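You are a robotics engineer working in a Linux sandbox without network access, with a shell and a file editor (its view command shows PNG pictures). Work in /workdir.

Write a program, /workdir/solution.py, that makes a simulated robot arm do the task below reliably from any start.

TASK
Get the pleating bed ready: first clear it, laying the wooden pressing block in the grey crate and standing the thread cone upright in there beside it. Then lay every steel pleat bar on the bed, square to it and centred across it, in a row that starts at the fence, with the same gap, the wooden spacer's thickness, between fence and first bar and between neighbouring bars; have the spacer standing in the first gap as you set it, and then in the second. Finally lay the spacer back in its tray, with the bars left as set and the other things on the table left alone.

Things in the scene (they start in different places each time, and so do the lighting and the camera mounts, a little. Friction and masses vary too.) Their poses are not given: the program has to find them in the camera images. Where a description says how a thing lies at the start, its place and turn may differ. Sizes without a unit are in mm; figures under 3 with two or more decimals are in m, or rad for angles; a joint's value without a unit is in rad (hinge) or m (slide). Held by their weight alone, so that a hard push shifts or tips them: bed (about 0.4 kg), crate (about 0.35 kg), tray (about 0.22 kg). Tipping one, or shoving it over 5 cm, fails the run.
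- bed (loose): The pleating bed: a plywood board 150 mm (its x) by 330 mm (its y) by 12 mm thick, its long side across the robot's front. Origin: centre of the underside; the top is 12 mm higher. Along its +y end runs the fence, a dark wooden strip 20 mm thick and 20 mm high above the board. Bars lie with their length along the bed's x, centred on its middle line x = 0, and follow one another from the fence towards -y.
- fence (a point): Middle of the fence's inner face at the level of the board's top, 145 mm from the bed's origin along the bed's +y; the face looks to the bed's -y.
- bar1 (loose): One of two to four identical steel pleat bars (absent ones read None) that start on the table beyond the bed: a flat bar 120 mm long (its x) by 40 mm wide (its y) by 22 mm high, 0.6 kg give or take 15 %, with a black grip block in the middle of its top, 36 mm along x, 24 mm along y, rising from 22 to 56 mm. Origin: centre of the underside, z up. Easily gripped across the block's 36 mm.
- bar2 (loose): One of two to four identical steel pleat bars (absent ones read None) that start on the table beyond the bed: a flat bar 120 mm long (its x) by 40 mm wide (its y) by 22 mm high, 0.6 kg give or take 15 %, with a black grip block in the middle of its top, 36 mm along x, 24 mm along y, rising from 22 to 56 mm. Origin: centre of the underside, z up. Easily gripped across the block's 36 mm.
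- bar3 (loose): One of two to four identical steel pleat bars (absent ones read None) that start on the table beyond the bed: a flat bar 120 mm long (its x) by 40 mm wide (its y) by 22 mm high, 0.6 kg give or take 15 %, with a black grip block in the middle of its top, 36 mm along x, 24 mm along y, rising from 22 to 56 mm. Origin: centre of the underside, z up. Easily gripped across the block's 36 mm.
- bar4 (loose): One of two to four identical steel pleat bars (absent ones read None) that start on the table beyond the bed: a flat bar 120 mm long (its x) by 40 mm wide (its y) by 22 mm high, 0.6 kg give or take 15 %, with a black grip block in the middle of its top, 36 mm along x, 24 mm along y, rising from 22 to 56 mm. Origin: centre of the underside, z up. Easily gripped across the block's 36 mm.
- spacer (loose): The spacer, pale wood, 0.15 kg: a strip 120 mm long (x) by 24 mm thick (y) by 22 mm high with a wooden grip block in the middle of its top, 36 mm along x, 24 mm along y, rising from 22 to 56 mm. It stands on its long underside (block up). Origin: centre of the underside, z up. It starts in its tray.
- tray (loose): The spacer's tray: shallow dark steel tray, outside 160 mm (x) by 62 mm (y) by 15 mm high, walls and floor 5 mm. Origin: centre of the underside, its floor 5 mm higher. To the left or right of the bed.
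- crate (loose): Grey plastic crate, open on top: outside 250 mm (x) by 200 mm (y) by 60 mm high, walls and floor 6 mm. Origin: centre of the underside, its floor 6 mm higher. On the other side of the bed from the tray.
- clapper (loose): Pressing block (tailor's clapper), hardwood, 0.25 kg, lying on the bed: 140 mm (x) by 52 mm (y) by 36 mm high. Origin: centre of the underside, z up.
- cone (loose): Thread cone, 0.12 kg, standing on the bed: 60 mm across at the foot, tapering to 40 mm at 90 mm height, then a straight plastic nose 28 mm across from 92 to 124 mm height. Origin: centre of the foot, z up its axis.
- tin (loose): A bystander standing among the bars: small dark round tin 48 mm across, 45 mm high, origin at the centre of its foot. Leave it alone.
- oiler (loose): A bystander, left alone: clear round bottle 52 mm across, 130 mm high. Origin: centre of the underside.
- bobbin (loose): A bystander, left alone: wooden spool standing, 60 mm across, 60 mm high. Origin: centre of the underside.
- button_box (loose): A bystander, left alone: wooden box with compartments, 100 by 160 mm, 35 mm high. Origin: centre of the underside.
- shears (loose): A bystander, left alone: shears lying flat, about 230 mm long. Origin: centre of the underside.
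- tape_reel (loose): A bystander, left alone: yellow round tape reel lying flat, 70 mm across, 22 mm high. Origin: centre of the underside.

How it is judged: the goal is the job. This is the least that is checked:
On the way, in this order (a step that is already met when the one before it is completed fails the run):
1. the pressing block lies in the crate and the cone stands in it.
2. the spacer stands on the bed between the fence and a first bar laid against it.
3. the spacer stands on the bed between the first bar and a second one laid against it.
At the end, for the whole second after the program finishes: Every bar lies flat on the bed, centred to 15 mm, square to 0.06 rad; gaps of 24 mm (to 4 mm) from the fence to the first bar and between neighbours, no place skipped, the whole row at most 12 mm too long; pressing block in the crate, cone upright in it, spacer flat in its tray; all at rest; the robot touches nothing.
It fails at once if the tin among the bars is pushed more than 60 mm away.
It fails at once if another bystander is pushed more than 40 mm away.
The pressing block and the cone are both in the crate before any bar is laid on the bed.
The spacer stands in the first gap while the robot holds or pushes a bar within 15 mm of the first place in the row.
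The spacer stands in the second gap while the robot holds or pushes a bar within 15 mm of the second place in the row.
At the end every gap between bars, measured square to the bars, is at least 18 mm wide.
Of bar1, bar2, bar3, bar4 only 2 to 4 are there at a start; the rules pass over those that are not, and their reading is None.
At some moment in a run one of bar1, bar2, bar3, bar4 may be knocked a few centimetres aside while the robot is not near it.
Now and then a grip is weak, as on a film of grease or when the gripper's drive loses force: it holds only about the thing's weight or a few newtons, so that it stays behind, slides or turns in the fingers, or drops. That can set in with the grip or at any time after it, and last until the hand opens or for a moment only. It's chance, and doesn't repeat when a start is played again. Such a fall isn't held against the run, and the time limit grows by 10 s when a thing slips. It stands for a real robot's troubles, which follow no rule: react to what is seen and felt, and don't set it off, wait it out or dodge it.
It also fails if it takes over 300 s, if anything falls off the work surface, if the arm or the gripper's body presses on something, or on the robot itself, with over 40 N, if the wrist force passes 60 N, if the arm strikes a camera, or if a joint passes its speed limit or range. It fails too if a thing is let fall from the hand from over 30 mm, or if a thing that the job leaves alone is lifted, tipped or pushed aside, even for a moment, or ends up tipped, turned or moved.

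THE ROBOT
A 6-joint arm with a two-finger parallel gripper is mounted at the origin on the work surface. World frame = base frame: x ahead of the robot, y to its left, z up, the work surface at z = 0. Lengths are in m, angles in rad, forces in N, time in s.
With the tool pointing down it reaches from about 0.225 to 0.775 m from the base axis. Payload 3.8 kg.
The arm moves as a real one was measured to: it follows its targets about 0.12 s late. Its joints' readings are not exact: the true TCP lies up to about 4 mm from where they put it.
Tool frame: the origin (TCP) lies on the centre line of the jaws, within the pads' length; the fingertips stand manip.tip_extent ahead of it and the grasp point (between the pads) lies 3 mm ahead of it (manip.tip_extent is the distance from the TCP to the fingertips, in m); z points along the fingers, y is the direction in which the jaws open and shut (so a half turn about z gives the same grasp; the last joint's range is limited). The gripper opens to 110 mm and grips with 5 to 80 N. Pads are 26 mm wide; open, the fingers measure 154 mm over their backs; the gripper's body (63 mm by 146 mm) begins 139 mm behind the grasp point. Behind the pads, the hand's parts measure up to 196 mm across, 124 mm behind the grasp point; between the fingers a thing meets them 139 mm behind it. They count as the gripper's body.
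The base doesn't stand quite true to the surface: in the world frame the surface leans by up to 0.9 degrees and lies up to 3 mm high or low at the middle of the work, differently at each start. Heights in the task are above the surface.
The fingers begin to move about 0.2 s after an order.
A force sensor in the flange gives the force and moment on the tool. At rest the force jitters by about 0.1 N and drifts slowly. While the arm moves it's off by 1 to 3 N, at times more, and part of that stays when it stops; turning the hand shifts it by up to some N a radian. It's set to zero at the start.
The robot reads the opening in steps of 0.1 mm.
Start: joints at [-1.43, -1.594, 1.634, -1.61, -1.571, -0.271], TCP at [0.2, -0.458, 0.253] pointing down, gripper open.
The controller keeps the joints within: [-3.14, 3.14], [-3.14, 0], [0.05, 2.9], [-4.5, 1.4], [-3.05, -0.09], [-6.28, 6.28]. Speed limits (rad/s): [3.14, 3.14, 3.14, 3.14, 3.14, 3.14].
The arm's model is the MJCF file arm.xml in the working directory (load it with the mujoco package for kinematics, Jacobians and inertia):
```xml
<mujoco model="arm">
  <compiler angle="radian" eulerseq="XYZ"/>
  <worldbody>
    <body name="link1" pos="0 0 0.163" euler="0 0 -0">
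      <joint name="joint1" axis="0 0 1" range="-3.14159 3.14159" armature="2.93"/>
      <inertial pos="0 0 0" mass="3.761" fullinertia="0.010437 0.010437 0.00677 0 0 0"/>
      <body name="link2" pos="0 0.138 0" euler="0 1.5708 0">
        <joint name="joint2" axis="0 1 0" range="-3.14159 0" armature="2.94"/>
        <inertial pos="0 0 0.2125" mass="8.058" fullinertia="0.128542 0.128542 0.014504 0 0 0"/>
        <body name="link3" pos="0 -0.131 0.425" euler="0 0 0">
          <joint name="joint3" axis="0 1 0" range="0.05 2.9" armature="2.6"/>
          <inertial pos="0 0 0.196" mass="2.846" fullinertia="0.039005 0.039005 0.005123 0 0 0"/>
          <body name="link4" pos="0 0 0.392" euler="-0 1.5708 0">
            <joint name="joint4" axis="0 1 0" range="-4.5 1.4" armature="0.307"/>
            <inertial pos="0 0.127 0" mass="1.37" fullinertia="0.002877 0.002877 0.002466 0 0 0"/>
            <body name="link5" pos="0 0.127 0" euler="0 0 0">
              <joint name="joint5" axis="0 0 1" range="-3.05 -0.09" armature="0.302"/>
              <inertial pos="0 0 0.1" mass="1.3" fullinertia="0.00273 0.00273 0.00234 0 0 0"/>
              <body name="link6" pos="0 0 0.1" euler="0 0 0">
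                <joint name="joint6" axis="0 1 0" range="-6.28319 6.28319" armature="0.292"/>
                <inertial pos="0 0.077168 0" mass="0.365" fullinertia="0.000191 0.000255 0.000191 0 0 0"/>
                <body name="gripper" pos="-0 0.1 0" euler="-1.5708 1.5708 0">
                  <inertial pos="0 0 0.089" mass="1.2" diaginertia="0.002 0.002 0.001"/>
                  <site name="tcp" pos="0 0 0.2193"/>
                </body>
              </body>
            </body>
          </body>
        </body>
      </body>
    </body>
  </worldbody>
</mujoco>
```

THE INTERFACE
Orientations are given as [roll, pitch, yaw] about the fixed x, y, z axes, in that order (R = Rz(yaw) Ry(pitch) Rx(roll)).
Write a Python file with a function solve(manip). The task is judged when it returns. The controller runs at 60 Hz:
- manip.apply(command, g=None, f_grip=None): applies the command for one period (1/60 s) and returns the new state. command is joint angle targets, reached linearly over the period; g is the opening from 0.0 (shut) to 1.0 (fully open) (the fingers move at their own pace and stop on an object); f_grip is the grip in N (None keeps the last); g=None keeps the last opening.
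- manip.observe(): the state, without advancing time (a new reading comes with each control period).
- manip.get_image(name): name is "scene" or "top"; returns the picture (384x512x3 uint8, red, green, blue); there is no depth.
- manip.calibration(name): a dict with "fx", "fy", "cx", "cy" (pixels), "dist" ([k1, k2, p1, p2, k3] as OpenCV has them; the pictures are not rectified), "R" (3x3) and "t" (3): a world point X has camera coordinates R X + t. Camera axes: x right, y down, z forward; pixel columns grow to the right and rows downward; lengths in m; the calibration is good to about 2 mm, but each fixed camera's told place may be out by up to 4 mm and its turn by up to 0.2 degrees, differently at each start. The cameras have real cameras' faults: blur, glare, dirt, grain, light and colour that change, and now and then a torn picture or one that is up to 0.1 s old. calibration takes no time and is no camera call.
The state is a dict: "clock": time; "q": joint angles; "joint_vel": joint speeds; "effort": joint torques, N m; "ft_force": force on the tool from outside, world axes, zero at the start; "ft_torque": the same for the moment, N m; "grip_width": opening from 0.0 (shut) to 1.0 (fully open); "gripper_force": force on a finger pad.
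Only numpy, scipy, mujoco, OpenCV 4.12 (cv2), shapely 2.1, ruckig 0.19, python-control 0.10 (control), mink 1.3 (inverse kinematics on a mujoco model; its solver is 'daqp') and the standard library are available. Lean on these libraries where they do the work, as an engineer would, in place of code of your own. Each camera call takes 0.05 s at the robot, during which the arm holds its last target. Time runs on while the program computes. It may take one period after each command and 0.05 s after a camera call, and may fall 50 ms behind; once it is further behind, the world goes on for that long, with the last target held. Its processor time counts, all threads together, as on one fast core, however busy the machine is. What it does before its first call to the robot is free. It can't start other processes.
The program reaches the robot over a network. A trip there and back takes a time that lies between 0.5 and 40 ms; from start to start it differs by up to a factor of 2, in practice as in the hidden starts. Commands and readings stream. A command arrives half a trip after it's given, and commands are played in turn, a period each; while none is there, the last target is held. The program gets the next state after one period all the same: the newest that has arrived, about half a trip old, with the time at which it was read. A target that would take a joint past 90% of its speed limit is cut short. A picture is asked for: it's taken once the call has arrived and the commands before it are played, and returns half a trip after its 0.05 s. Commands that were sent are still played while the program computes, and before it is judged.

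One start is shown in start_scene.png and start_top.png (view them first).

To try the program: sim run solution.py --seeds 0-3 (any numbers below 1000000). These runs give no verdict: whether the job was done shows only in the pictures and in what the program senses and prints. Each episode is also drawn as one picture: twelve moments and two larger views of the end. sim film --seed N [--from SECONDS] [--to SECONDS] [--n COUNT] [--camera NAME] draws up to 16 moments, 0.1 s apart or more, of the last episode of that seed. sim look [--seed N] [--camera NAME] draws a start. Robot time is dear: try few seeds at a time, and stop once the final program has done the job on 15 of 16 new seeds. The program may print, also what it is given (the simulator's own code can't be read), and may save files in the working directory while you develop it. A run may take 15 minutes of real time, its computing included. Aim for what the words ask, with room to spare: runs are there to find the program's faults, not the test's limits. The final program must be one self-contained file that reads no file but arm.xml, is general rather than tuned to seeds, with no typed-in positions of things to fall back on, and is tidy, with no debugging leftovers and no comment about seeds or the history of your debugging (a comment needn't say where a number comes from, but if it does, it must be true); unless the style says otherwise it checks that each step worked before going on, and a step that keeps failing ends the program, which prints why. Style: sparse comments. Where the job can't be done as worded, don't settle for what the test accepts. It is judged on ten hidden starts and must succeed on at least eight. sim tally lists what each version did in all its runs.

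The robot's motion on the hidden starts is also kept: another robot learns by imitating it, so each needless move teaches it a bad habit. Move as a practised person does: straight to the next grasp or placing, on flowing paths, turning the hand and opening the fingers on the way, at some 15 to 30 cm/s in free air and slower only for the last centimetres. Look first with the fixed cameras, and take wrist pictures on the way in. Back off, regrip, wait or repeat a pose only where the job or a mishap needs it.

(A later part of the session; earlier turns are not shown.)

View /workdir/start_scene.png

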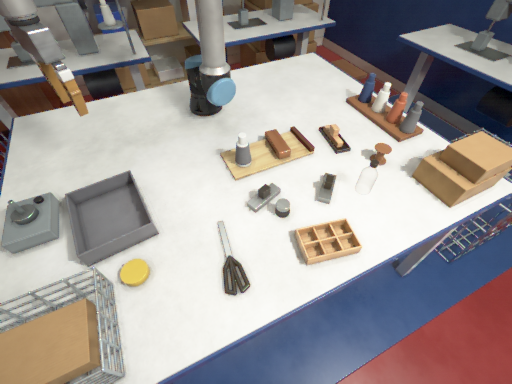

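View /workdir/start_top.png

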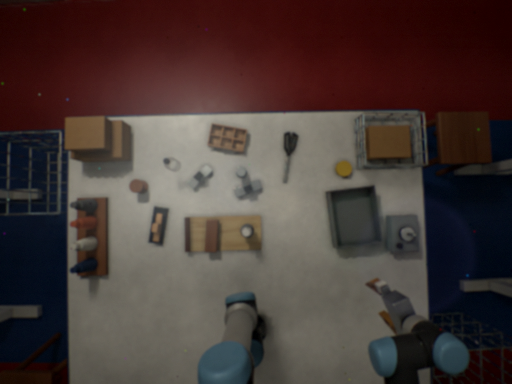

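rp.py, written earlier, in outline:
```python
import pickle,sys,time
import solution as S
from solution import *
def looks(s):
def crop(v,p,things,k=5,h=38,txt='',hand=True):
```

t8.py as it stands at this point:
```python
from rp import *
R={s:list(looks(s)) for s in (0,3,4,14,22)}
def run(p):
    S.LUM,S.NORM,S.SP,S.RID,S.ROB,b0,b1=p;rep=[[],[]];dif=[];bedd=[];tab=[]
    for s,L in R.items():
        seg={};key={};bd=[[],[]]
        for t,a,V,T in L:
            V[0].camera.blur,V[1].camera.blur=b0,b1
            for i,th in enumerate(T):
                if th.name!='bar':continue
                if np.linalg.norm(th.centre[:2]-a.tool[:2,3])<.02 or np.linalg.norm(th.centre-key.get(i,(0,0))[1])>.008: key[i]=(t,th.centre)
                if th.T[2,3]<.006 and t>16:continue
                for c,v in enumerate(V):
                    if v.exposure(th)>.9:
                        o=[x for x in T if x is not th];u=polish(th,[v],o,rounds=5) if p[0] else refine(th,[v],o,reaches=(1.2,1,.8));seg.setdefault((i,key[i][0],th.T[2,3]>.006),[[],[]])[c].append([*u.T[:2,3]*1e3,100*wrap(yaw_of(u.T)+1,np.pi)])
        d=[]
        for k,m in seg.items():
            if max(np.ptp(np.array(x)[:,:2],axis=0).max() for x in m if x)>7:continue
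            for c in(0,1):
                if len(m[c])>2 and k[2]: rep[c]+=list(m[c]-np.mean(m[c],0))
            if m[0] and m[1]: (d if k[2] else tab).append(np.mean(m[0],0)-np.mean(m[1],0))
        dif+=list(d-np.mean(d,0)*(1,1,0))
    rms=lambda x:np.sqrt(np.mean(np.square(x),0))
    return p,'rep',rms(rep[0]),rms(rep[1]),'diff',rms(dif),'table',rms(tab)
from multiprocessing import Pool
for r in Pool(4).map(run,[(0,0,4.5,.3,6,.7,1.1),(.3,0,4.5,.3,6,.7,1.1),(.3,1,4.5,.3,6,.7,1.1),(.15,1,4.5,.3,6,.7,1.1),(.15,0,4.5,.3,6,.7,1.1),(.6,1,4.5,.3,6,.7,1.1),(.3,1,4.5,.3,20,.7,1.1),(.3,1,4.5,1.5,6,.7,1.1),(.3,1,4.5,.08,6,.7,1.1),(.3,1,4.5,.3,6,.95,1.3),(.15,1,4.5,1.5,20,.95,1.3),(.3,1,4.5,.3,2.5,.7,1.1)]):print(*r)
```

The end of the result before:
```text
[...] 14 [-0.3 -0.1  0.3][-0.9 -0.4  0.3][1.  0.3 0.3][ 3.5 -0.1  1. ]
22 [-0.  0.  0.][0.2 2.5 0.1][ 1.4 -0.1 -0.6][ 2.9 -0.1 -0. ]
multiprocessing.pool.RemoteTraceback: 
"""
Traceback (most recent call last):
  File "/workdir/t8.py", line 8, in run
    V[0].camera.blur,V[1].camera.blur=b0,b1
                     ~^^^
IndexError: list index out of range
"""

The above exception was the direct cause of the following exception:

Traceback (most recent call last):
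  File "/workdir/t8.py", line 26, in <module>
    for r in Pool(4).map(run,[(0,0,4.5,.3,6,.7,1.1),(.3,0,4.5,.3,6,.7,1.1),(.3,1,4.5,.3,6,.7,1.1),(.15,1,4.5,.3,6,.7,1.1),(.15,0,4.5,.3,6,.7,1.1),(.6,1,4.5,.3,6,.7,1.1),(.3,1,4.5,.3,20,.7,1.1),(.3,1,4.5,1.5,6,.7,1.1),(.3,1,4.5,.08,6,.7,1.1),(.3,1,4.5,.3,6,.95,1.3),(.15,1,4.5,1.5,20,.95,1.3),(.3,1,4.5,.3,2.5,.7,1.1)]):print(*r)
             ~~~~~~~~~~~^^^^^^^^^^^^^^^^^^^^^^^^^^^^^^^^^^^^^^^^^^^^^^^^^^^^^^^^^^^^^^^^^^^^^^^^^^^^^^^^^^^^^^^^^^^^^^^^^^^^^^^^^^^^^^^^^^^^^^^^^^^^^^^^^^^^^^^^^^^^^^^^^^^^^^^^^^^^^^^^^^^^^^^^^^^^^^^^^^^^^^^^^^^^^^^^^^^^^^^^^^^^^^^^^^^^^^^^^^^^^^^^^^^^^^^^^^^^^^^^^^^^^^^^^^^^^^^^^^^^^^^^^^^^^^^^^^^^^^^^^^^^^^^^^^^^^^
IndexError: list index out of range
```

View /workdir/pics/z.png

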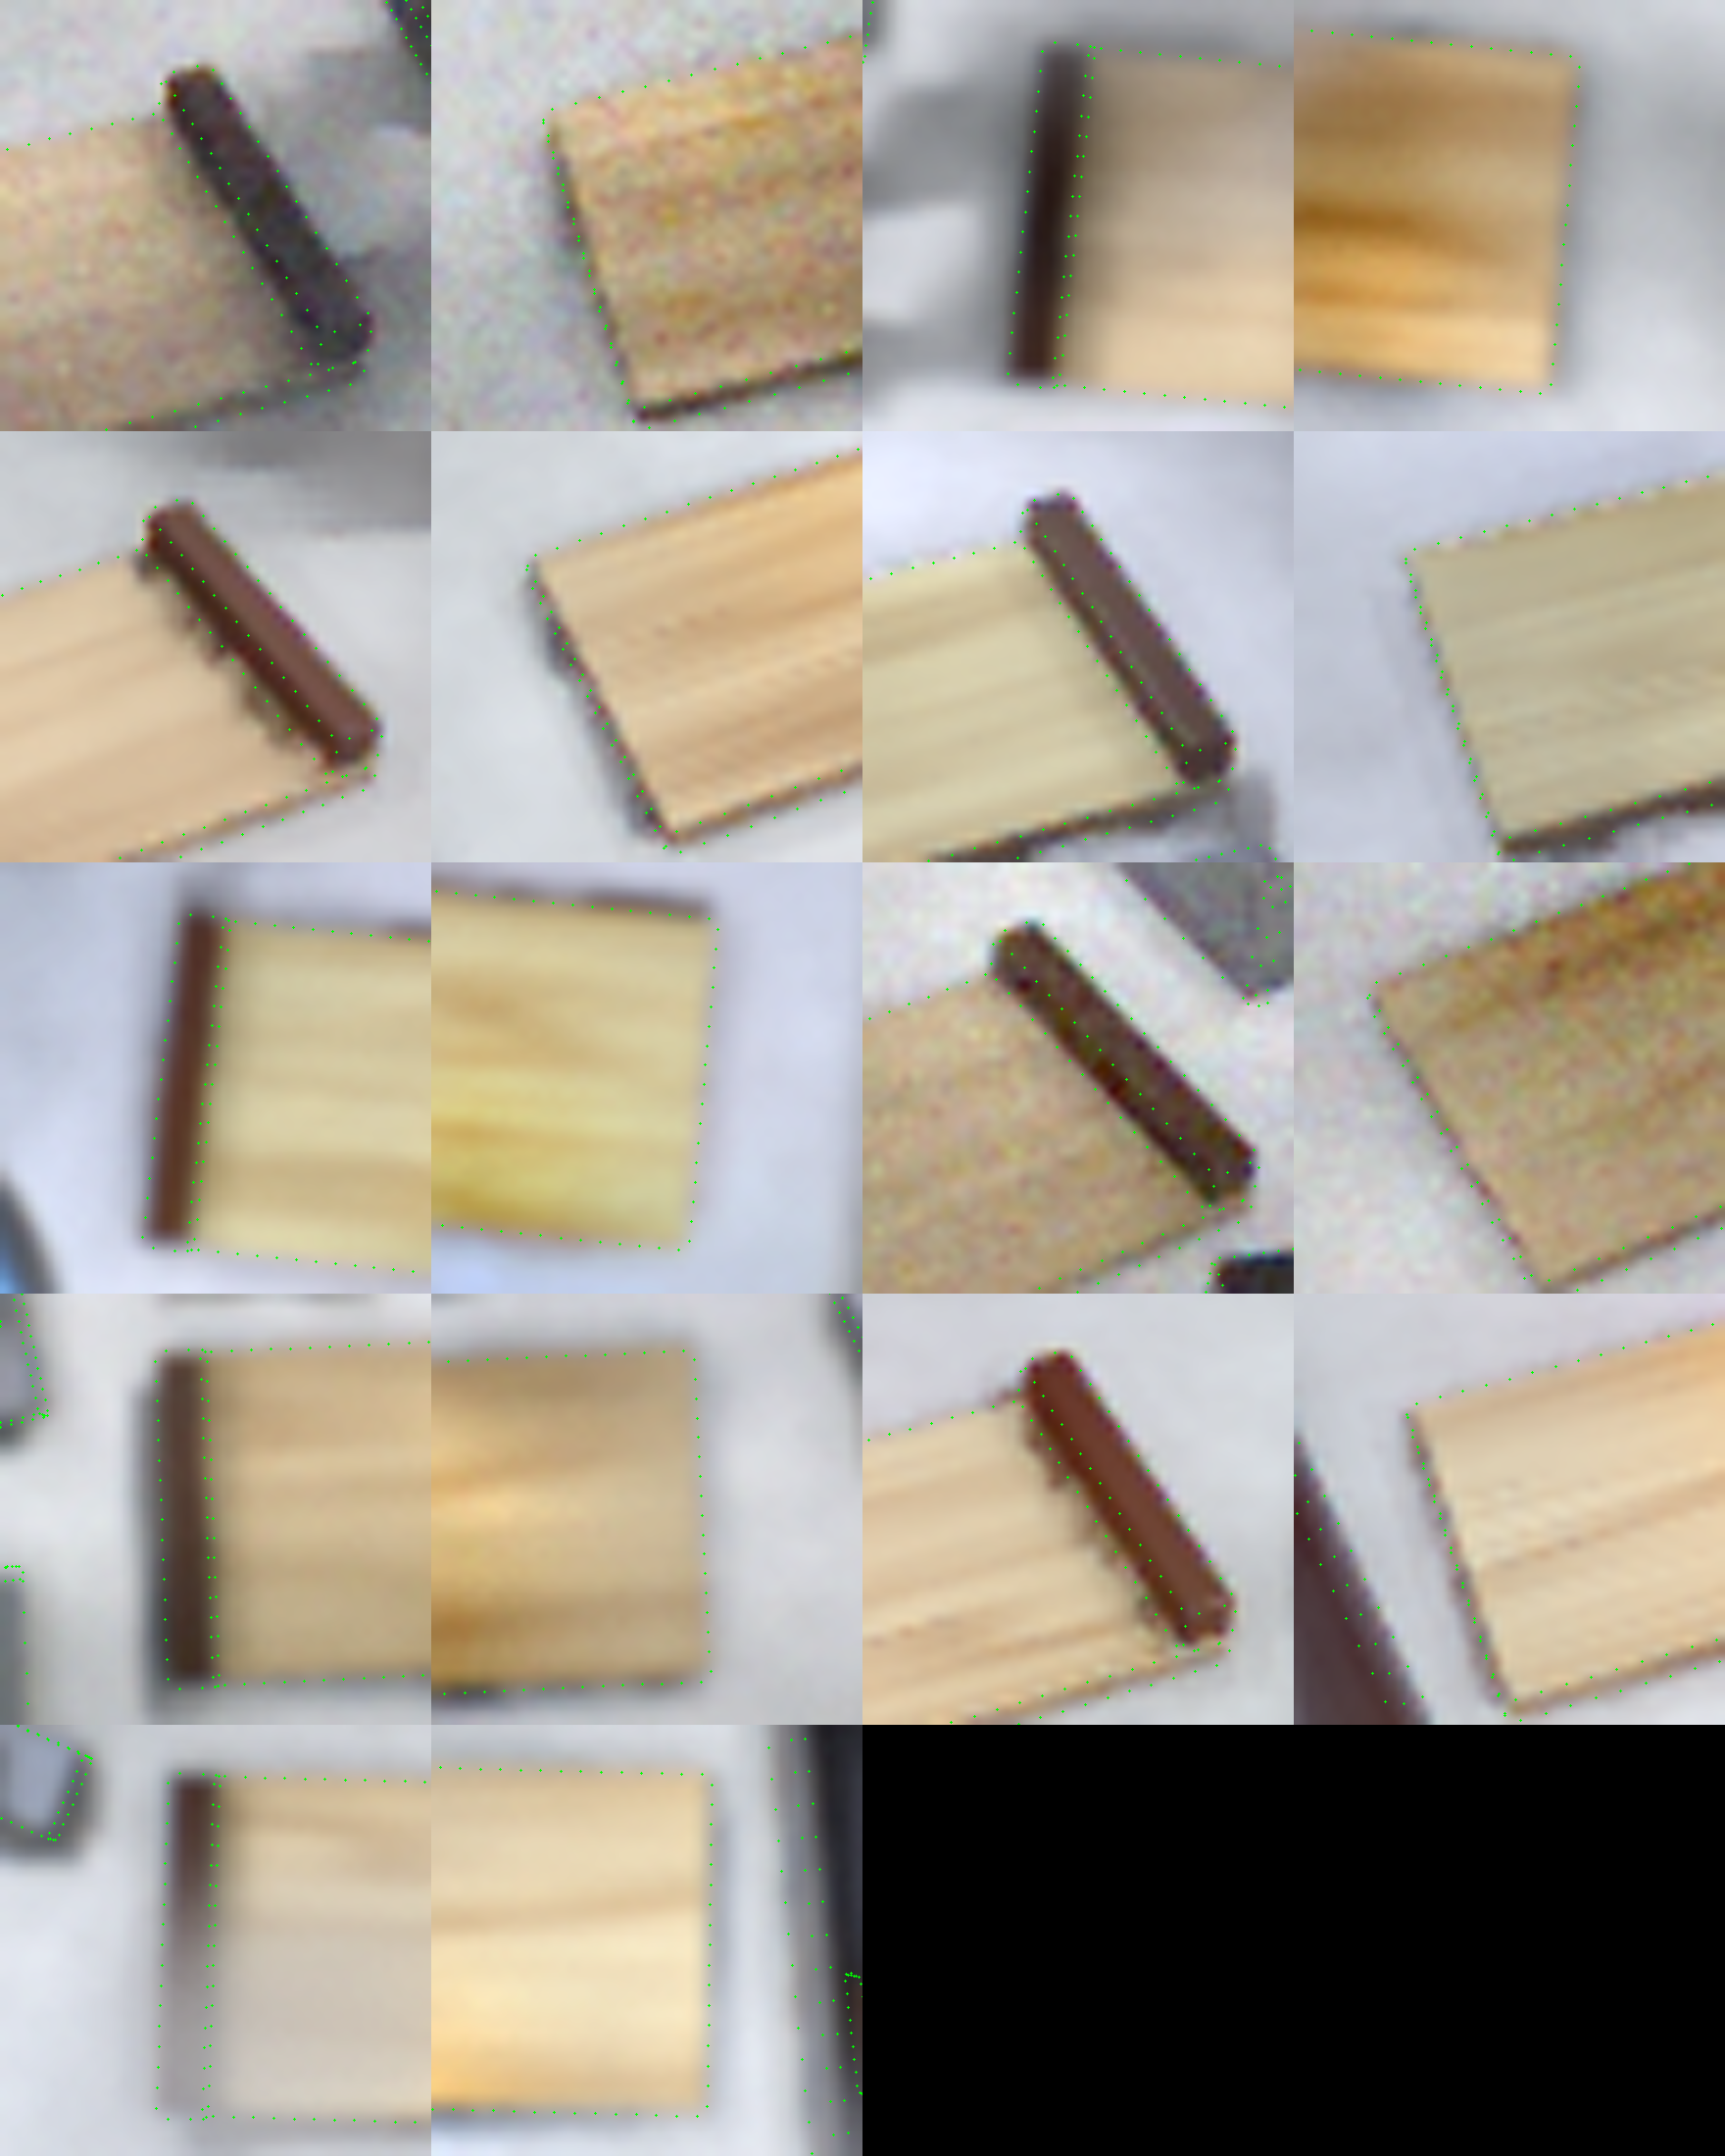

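```bash
cd /workdir; sed -i 's/V\[0\].camera.blur,V\[1\].camera.blur=b0,b1/V[-1].camera.blur,V[0].camera.blur=b1,b0/' t8.py; export OMP_NUM_THREADS=1 OPENBLAS_NUM_THREADS=1; python t8.py
python - <<'E'
from rp import *
for t,a,V,T in looks(0):
    if t>40:
        print('%.1f'%t,'tool',relative(T[0].T,a.tool)[:2,3]*1e3,*['%s %.1f/%s'%(n,relative(T[0].T,T[i].T)[1,3]*1e3,'/'.join('%.1f'%(relative(T[0].T,polish(T[i],[v],[x for x in T if x is not T[i]]).T)[1,3]*1e3) if v.exposure(T[i])>.8 else '-' for v in V)) for n,i in(('bed',0),('b1',7),('sp',11),('b2',6),('b3',5),('b4',8))])
E
```

```text
(0, 0, 4.5, 0.3, 6, 0.7, 1.1) rep [0.29 0.33 0.67] [0.32 0.27 0.73] diff [1.26 0.66 1.99] table [1.47 1.14 1.96]
(0.3, 0, 4.5, 0.3, 6, 0.7, 1.1) rep [0.48 0.23 0.77] [0.29 0.45 0.71] diff [2.58 0.89 2.24] table [1.36 2.39 2.35]
(0.3, 1, 4.5, 0.3, 6, 0.7, 1.1) rep [0.54 0.3  0.96] [0.29 0.52 0.71] diff [2.51 1.07 2.34] table [1.52 2.43 2.17]
(0.15, 1, 4.5, 0.3, 6, 0.7, 1.1) rep [0.7  0.36 1.12] [0.3  0.52 0.68] diff [2.44 1.27 3.81] table [1.77 2.17 2.45]
(0.15, 0, 4.5, 0.3, 6, 0.7, 1.1) rep [0.59 0.32 1.05] [0.28 0.48 0.68] diff [2.66 1.09 3.26] table [1.49 2.06 2.45]
(0.6, 1, 4.5, 0.3, 6, 0.7, 1.1) rep [0.47 0.23 0.73] [0.3  0.5  0.72] diff [2.15 0.9  2.43] table [1.43 2.53 2.58]
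(0.3, 1, 4.5, 0.3, 20, 0.7, 1.1) rep [0.6 0.3 1. ] [0.3  0.56 0.75] diff [1.31 0.54 2.77] table [1.67 2.48 2.33]
(0.3, 1, 4.5, 1.5, 6, 0.7, 1.1) rep [0.49 0.27 0.85] [0.23 0.53 0.76] diff [2.5  1.48 2.  ] table [2.22 2.38 2.13]
(0.3, 1, 4.5, 0.08, 6, 0.7, 1.1) rep [0.65 0.31 1.  ] [0.33 0.54 0.7 ] diff [2.49 0.83 3.82] table [1.52 2.38 2.55]
(0.3, 1, 4.5, 0.3, 6, 0.95, 1.3) rep [0.65 0.34 1.13] [0.34 0.63 0.79] diff [2.56 1.55 2.73] table [1.85 2.4  2.4 ]
(0.15, 1, 4.5, 1.5, 20, 0.95, 1.3) rep [0.89 0.41 1.24] [0.29 0.78 0.97] diff [1.72 2.08 2.04] table [2.33 1.97 2.54]
(0.3, 1, 4.5, 0.3, 2.5, 0.7, 1.1) rep [0.51 0.28 0.9 ] [0.26 0.49 0.69] diff [2.43 1.33 2.06] table [1.45 2.25 1.99]
41.0 tool [-0.93 98.5 ] bed 0.0/0.4/- b1 98.3/-/- sp 134.2/-/- b2 -78.0/-77.6/-77.5 b3 -188.7/-188.8/-187.5 b4 309.8/309.7/307.7
42.3 tool [  1.35 134.18] bed 0.0/-/- b1 98.3/99.3/- sp 134.2/-/- b2 -77.5/-78.2/-76.7 b3 -188.8/-188.6/-187.3 b4 309.8/309.6/306.1
42.9 tool [  1.36 134.07] bed 0.0/0.4/- b1 99.2/99.7/- sp 134.2/-/- b2 -77.6/-76.4/-76.8 b3 -188.5/-188.6/-187.4 b4 309.7/309.7/306.2
44.3 tool [ 0.22 99.73] bed 0.0/0.0/- b1 99.7/-/- sp 134.2/-/- b2 -76.6/-77.5/-77.2 b3 -188.5/-188.7/-187.1 b4 309.9/309.8/307.3
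47.8 tool [ -0.88 103.47] bed 0.0/0.2/- b1 103.6/-/- sp 134.2/-/- b2 -77.3/-77.5/-77.1 b3 -188.7/-188.9/-187.5 b4 309.7/309.8/307.0
49.2 tool [  1.37 134.18] bed 0.0/-/- b1 103.6/103.3/- sp 134.2/-/- b2 -77.5/-76.8/-76.8 b3 -188.9/-188.5/-187.7 b4 309.9/309.5/306.1
52.3 tool [-0.22 69.48] bed 0.0/0.0/- b1 103.3/-/- sp 69.5/-/- b2 -76.8/-77.4/-78.0 b3 -188.4/-188.5/-187.1 b4 309.6/309.7/307.5
54.5 tool [193.29 -77.47] bed 0.0/0.5/- b1 103.3/96.6/104.4 sp 69.5/-/71.2 b2 -77.5/-/- b3 -188.4/-188.4/- b4 309.9/309.8/307.6
55.1 tool [193.59 -79.15] bed 0.0/0.4/- b1 103.9/-/104.3 sp 69.5/-/71.2 b2 -77.6/-/- b3 -188.6/-188.5/- b4 309.9/309.8/307.7
57.6 tool [-68.6  103.89] bed 0.0/-0.4/- b1 103.9/-/- sp 69.5/70.1/70.6 b2 -77.6/-77.4/-78.3 b3 -188.7/-188.8/-188.5 b4 309.8/309.7/307.6
60.3 tool [ -0.46 104.25] bed 0.0/-0.1/- b1 103.3/-/- sp 70.1/69.9/70.7 b2 -77.3/-77.3/-77.1 b3 -188.7/-189.0/-187.2 b4 309.8/309.8/307.1
62.7 tool [194.64 -77.3 ] bed 0.0/0.8/- b1 103.3/103.6/104.3 sp 70.0/-/71.4 b2 -77.3/-/- b3 -188.9/-188.1/- b4 309.9/309.8/307.6
66.2 tool [-0.96 34.94] bed 0.0/-0.5/- b1 103.7/-/- sp 70.0/-/- b2 36.1/-/- b3 -188.1/-188.1/-187.1 b4 309.9/309.9/307.5
67.3 tool [-0.96 36.1 ] bed 0.0/-0.0/- b1 103.7/-/- sp 70.0/-/- b2 36.1/-/- b3 -188.0/-188.4/-187.1 b4 309.9/309.8/307.6
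69.8 tool [-0.95 36.9 ] bed 0.0/-0.1/- b1 103.7/-/- sp 70.0/-/- b2 36.8/-/- b3 -188.3/-188.0/-187.1 b4 309.8/309.8/307.5
72.2 tool [ 200.02 -187.88] bed 0.0/-/-1.2 b1 103.7/103.7/103.7 sp 70.0/72.1/72.0 b2 36.8/40.0/39.4 b3 -187.9/-/- b4 309.8/309.7/307.6
75.0 tool [ -0.4  -24.97] bed 0.0/0.3/-0.1 b1 103.9/104.0/104.1 sp 72.4/72.6/73.7 b2 40.0/39.4/- b3 -23.9/-/- b4 309.7/309.7/307.4
77.8 tool [ 80.68 309.78] bed 0.0/0.3/- b1 104.0/104.1/104.1 sp 72.7/72.2/74.2 b2 40.0/39.8/40.2 b3 -23.9/-23.2/-24.4 b4 309.8/-/-
81.2 tool [ -0.46 -88.  ] bed 0.0/0.2/- b1 104.0/104.2/104.1 sp 72.3/72.6/73.9 b2 39.8/39.9/40.4 b3 -23.2/-23.1/-24.5 b4 -87.0/-/-
83.0 tool [ 1.75 72.47] bed 0.0/-0.7/- b1 104.3/-/- sp 72.5/-/- b2 40.1/39.9/- b3 -23.2/-23.0/-23.8 b4 -87.0/-84.5/-85.3
83.4 tool [ 1.71 72.45] bed 0.0/-0.8/- b1 104.3/-/- sp 72.5/-/- b2 39.9/39.7/- b3 -23.1/-22.6/-24.0 b4 -84.5/-84.5/-85.1
84.4 tool [ 1.71 72.47] bed 0.0/-1.0/- b1 104.3/-/- sp 72.5/-/- b2 39.6/39.8/- b3 -22.8/-23.1/-23.8 b4 -84.5/-84.4/-85.1
84.8 tool [ 1.64 72.42] bed 0.0/-1.1/- b1 104.3/-/- sp 72.5/-/- b2 39.7/38.8/- b3 -23.2/-22.8/-23.9 b4 -84.4/-84.6/-85.1
86.3 tool [ -0.86 -22.83] bed 0.0/-0.5/-0.1 b1 104.3/104.1/104.0 sp 72.5/72.4/72.3 b2 38.6/-/- b3 -22.8/-/- b4 -84.7/-84.4/-
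87.7 tool [ -0.41 -25.32] bed 0.0/-1.0/-0.3 b1 104.1/104.0/104.2 sp 72.5/72.3/72.4 b2 38.6/38.6/- b3 -25.3/-/- b4 -84.4/-83.8/-
89.2 tool [ -3.77 -83.82] bed 0.0/-0.6/- b1 104.2/103.8/104.1 sp 72.2/72.3/72.4 b2 38.6/39.9/40.1 b3 -25.3/-/- b4 -83.8/-/-
90.8 tool [ -0.45 -88.84] bed 0.0/-0.4/- b1 103.8/104.2/104.2 sp 72.6/72.3/73.8 b2 39.9/39.7/40.0 b3 -25.3/-26.4/-27.0 b4 -89.1/-/-
92.7 tool [ 1.35 72.44] bed 0.0/-1.8/- b1 104.2/-/- sp 72.4/-/- b2 39.7/39.8/- b3 -26.5/-26.2/-25.9 b4 -89.1/-89.6/-90.3
95.4 tool [-69.79 295.16] bed 0.0/0.5/0.0 b1 104.2/104.0/105.7 sp 295.3/-/- b2 39.7/39.9/39.8 b3 -26.2/-26.2/-26.2 b4 -89.7/-89.5/-89.8
96.5 tool [-68.83 295.39] bed 0.0/-0.0/0.2 b1 104.1/104.3/105.9 sp 295.3/294.3/- b2 39.8/39.3/40.0 b3 -26.2/-26.2/-26.7 b4 -89.5/-89.3/-90.1
96.5 tool [-68.83 295.39] bed 0.0/-0.4/0.0 b1 104.4/104.3/105.8 sp 294.6/294.5/- b2 39.3/39.3/40.1 b3 -26.3/-26.4/-26.8 b4 -89.4/-89.5/-90.0
```

```bash
cd /workdir; cat > t10.py <<'E'
from rp import *
for s in (0,4,14,22):
    L=list(looks(s));tb=L[0][1].table;D=[]
    for t,a,V,T in L[:-2]:
        a.table=tb;body=a.body();palm=body[2];v=View(V[0].camera,V[0].frames,body[5:])
        m=refine(palm,[v],axes=SLIDING,reaches=(3,2.5,2,2,1.5,1,1)).centre-palm.centre
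        r=unit(v.camera.eye-palm.centre);e=unit(np.cross(UP,r));A=np.array([e,np.cross(r,e)]);p=palm.centre-(.5,0,0)
        D.append((t,a.tool[:3,3],yaw_of(a.tool),A@m*1e3,np.c_[A,np.cross(p,A)],(a.forward(a.state['q'])-a.tool)[:3,3]*1e3))
    H=np.vstack([d[4] for d in D]);y=np.concatenate([d[3] for d in D]);x=np.linalg.solve(H.T@H+np.diag([.04]*3+[.01]*3),H.T@y);print(s,x,'rms',np.std(y-H@x),'trans only',np.std(y-H[:,:3]@np.linalg.lstsq(H[:,:3],y)[0]))
    if s in(0,22):
        for d in D:print('  %.1f'%d[0],d[1],'%.1f'%d[2],d[3],d[3]-d[4]@x,d[5])
E
python t10.py
sed -i 's/o=\[x for x in T if x is not th\];u=polish.*;seg/o=[x for x in T if x is not th];u=th.at(nudged(th.T,rng.normal(size=3)*(.002,.002,0),UP*rng.normal()*.015));u=refine(u,[v],o) if mode==0 else snap(u,[v],o) if mode==1 else polish(refine(u,[v],o),[v],o,rounds=4) if mode==2 else refine(u,[v],o,reaches=(2,2,1.5,1.5,1.5)) if mode==3 else polish(u,[v],o) if mode==4 else refine(polish(u,[v],o,rounds=4),[v],o,reaches=(1.2,1));seg/; s/b0,b1=p;/b0,b1,mode=p;rng=np.random.default_rng(0);/; s/Pool(4).map(run,.*/Pool(4).map(run,[(.4,0,4.5,.3,10,.7,1.1,m) for m in range(6)]+[(.4,0,4.5,.3,10,.55,.95,m) for m in(2,4)]):print(*r)/; s/>7:continue/>12:continue/' t8.py;  OMP_NUM_THREADS=1 python t8.py
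```

```text
0 [ 2.23 -2.37 -0.9   2.22 -2.63 -9.99] rms 0.44466560978920305 trans only 0.920844623735115
  5.4 [0.49 0.03 0.04] 1.5 [-1.62 -2.3 ] [-0.09  0.15] [-0.12  0.02  0.28]
  9.2 [ 0.36 -0.38  0.04] 1.6 [-1.03  1.03] [0.07 1.5 ] [ 0.11 -0.2  -0.5 ]
  11.9 [ 0.46 -0.11  0.13] 1.6 [-2.47 -2.32] [ 0.03 -0.7 ] [-0.07  0.04  0.24]
  14.9 [ 0.44 -0.41  0.13] 1.6 [-1.45  1.15] [0.48 1.2 ] [ 0.13 -0.15 -0.4 ]
  18.9 [0.44 0.28 0.06] 1.4 [ 0.88 -1.85] [-0.33  0.87] [-0.09 -0.03  0.19]
  22.9 [0.49 0.12 0.07] 1.5 [-0.66 -2.19] [0.17 0.48] [0.05 0.33 0.01]
  25.1 [0.67 0.21 0.05] 3.0 [-0.34 -2.83] [-0.16  0.67] [-0.11 -0.01  0.14]
  26.8 [0.66 0.2  0.13] 2.9 [-0.52 -2.8 ] [-0.03  0.29] [ 0. -0. -0.]
  29.6 [0.26 0.08 0.2 ] 2.9 [ 0.8  -3.11] [ 0.7  -1.07] [0.   0.01 0.17]
  37.7 [0.66 0.2  0.05] 2.9 [-0.69 -2.33] [-0.26  1.15] [-0.1  -0.01  0.15]
  41.0 [0.49 0.08 0.07] 1.5 [-0.68 -2.71] [ 0.5  -0.15] [0.06 0.5  0.01]
  42.3 [0.49 0.11 0.07] 1.5 [-0.9  -2.74] [-0.04 -0.07] [-0.11 -0.    0.23]
  42.9 [0.49 0.11 0.07] 1.5 [-0.83 -2.45] [0.03 0.21] [ 0.    0.06 -0.01]
  44.3 [0.49 0.08 0.07] 1.5 [-1.12 -2.39] [0.05 0.18] [-0.1   0.01  0.24]
  47.8 [0.49 0.08 0.07] 1.5 [-1.07 -2.68] [ 0.06 -0.1 ] [ 0.03  0.33 -0.  ]
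  49.2 [0.49 0.11 0.07] 1.5 [-0.99 -2.66] [-0.13  0.01] [-0.11 -0.01  0.23]
  52.3 [0.49 0.05 0.07] 1.5 [-1.13 -2.61] [ 0.29 -0.14] [ 0.03  0.37 -0.  ]
  54.5 [ 0.66 -0.12  0.05] 1.2 [-4.31 -2.33] [-0.27 -0.32] [-0.09  0.03  0.14]
  55.1 [ 0.66 -0.12  0.05] 1.2 [-4.27 -2.17] [-0.24 -0.16] [-0.04  0.02 -0.04]
  57.6 [0.42 0.09 0.07] 1.5 [-0.7  -2.96] [-0.09 -0.5 ] [-0.09  0.    0.3 ]
  60.3 [0.49 0.09 0.07] 1.5 [-0.87 -3.35] [ 0.23 -0.76] [-0.32  1.13 -0.48]
  62.7 [ 0.66 -0.11  0.05] 1.2 [-4.23 -2.73] [-0.2  -0.71] [-0.1   0.03  0.16]
  66.2 [0.48 0.02 0.07] 1.5 [-1.1  -2.46] [ 0.56 -0.12] [0.09 0.78 0.01]
  67.3 [0.48 0.02 0.07] 1.5 [-1.55 -2.53] [ 0.1  -0.19] [-0.05  0.    0.09]
  69.8 [0.48 0.02 0.07] 1.5 [-1.41 -2.53] [ 0.24 -0.18] [0.07 0.55 0.01]
  72.2 [ 0.66 -0.22  0.05] 1.5 [-4.86 -1.35] [-0.36 -0.71] [-0.11  0.06  0.18]
  75.0 [ 0.48 -0.04  0.07] 1.5 [-2.45 -2.08] [-0.41 -0.01] [ 0.19 -0.07 -0.51]
  77.8 [0.59 0.28 0.05] 3.0 [ 0.48 -2.54] [-0.37  0.61] [-0.1  -0.03  0.15]
  81.2 [ 0.47 -0.1   0.07] 1.5 [-2.29 -1.49] [0.04 0.23] [ 0.24 -0.09 -0.5 ]
  83.0 [0.49 0.06 0.06] 1.5 [-1.55 -2.32] [-0.18  0.17] [-0.11  0.01  0.26]
  83.4 [0.49 0.06 0.06] 1.5 [-1.38 -3.04] [-0.01 -0.55] [-0.   -0.01  0.  ]
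  84.4 [0.49 0.06 0.06] 1.5 [-1.62 -2.52] [-0.25 -0.03] [-0.06  0.01  0.11]
  84.8 [0.49 0.06 0.06] 1.5 [-1.34 -2.94] [ 0.03 -0.45] [ 0. -0.  0.]
  86.3 [ 0.47 -0.04  0.06] 1.5 [-2.16 -2.44] [-0.14 -0.36] [-0.1   0.05  0.27]
  87.7 [ 0.47 -0.04  0.06] 1.5 [-2.14 -2.88] [-0.1  -0.82] [ 0.18 -0.06 -0.53]
  89.2 [ 0.47 -0.1   0.06] 1.5 [-2.05 -2.04] [ 0.23 -0.3 ] [-0.08  0.04  0.21]
  90.8 [ 0.47 -0.11  0.06] 1.5 [-2.25 -1.84] [ 0.09 -0.13] [ 0.21 -0.1  -0.47]
  92.7 [0.49 0.05 0.06] 1.5 [-1.65 -2.65] [-0.28 -0.16] [-0.1   0.01  0.22]
  95.4 [0.44 0.28 0.06] 1.4 [ 0.92 -2.06] [-0.29  0.67] [ 0.17  0.08 -0.55]
4 [-2.27 -2.73 -0.38  1.84 -0.32 -3.82] rms 0.23283998084208232 trans only 0.40058409688362945
14 [-2.95  1.01  0.28  6.44 -1.96 -0.95] rms 0.6473352624982717 trans only 0.932850139989695
22 [-3.26  0.87 -2.4   5.84 -3.61 -6.36] rms 0.5917121461940452 trans only 0.7540831298024092
  5.4 [ 0.45 -0.    0.04] 2.8 [-1.64  1.01] [-0.03  1.02] [-0.12  0.03  0.36]
  8.8 [ 0.43 -0.34  0.04] 1.7 [ 0.   -0.95] [-0.7  -0.87] [ 0.1  -0.11 -0.58]
  11.2 [ 0.47 -0.1   0.13] 1.7 [-1.7 -0.5] [ 0.32 -0.3 ] [-0.08  0.04  0.29]
  14.0 [ 0.53 -0.35  0.12] 1.7 [0.23 0.94] [0.39 0.6 ] [ 0.03 -0.23 -0.46]
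  17.9 [0.46 0.34 0.06] 1.8 [-0.95  0.4 ] [0.55 0.3 ] [-0.11 -0.05  0.26]
  21.8 [0.48 0.08 0.07] 1.5 [-1.97  0.45] [0.14 0.51] [0.02 0.32 0.01]
  23.8 [ 0.64 -0.    0.05] 0.9 [-3.72  0.61] [-0.45  0.11] [-0.11  0.02  0.18]
  26.7 [0.47 0.04 0.07] 1.5 [-1.88 -0.32] [ 0.18 -0.28] [0.14 0.2  0.17]
  27.7 [0.47 0.04 0.07] 1.5 [-2.72  1.58] [-0.67  1.62] [-0.07  0.01  0.19]
  30.4 [0.47 0.05 0.07] 1.5 [-1.04 -0.99] [ 1.03 -0.94] [ 0.01  0.41 -0.  ]
  31.7 [0.48 0.08 0.06] 1.5 [-2.71  1.24] [-0.61  1.31] [-0.12 -0.    0.31]
  34.7 [0.47 0.01 0.06] 1.5 [-1.65  0.04] [0.37 0.05] [0.02 0.3  0.02]
  36.9 [ 0.67 -0.14  0.05] 2.2 [-2.31  2.41] [0.61 1.04] [-0.1   0.04  0.16]
  41.0 [ 0.47 -0.02  0.06] 1.5 [-1.79 -0.38] [ 0.14 -0.4 ] [0.01 0.3  0.01]
  43.2 [0.66 0.14 0.05] 1.3 [-3.24 -1.41] [ 0.01 -1.44] [-0.13 -0.01  0.22]
  46.3 [ 0.47 -0.08  0.06] 1.5 [-1.98 -0.59] [-0.3 -0.7] [ 0.21 -0.11 -0.48]
  49.2 [0.57 0.21 0.05] 2.7 [-3.18  0.65] [-0.68  0.62] [-0.13 -0.02  0.27]
  49.9 [0.57 0.21 0.05] 2.7 [-3.11  0.33] [-0.61  0.31] [-0.02 -0.01 -0.02]
  52.7 [ 0.47 -0.08  0.07] 1.5 [-1.61 -0.26] [ 0.12 -0.36] [-0.1   0.04  0.28]
  54.6 [ 0.47 -0.08  0.07] 1.5 [-1.76 -0.45] [-0.07 -0.54] [ 0.21 -0.1  -0.47]
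  57.3 [0.57 0.21 0.05] 2.7 [-2.83 -0.7 ] [-0.33 -0.73] [-0.1  -0.02  0.2 ]
  60.8 [ 0.47 -0.14  0.06] 1.5 [-1.47  0.07] [-0.14 -0.09] [ 0.17 -0.16 -0.47]
  62.7 [0.48 0.02 0.07] 1.5 [-2.05 -0.21] [ 0.01 -0.2 ] [-0.1  -0.    0.26]
  63.2 [0.48 0.02 0.07] 1.5 [-1.82 -0.77] [ 0.23 -0.76] [-0.02  0.01 -0.03]
  65.1 [ 0.47 -0.14  0.07] 1.6 [-1.46  0.5 ] [-0.08  0.33] [-0.1   0.07  0.28]
  66.8 [ 0.47 -0.14  0.07] 1.5 [-1.3  -0.28] [ 0.04 -0.43] [ 0.19 -0.12 -0.46]
  69.1 [0.48 0.02 0.07] 1.5 [-2.26  0.4 ] [-0.17  0.39] [-0.11  0.02  0.28]
  72.0 [0.46 0.34 0.06] 1.7 [-0.88 -0.15] [ 0.65 -0.25] [ 0.16  0.08 -0.59]
(0.4, 0, 4.5, 0.3, 10, 0.7, 1.1, 0) rep [0.4  0.57 1.02] [0.23 0.29 0.64] diff [1.54 3.19 4.17] table [2.02 1.62 2.9 ]
(0.4, 0, 4.5, 0.3, 10, 0.7, 1.1, 1) rep [0.56 0.42 0.69] [0.21 0.3  0.55] diff [0.95 3.67 1.46] table [2.58 3.16 2.19]
(0.4, 0, 4.5, 0.3, 10, 0.7, 1.1, 2) rep [0.49 0.23 0.75] [0.29 0.39 0.72] diff [2.97 4.23 2.39] table [1.22 2.33 2.64]
(0.4, 0, 4.5, 0.3, 10, 0.7, 1.1, 3) rep [0.33 0.5  0.94] [0.2  0.41 0.66] diff [1.64 3.61 4.43] table [ 2.14  1.62 17.01]
(0.4, 0, 4.5, 0.3, 10, 0.7, 1.1, 4) rep [0.51 0.28 1.42] [0.38 0.94 1.35] diff [2.44 2.   3.27] table [1.5  2.57 3.39]
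(0.4, 0, 4.5, 0.3, 10, 0.7, 1.1, 5) rep [0.39 0.27 0.7 ] [0.21 0.51 0.55] diff [1.54 2.19 2.75] table [1.45 2.12 2.92]
(0.4, 0, 4.5, 0.3, 10, 0.55, 0.95, 2) rep [0.45 0.26 0.77] [0.25 0.35 0.7 ] diff [2.91 3.92 2.41] table [1.1  2.23 2.66]
(0.4, 0, 4.5, 0.3, 10, 0.55, 0.95, 4) rep [0.46 0.24 1.1 ] [0.37 0.9  1.26] diff [2.39 1.92 2.7 ] table [1.32 2.53 3.25]
```

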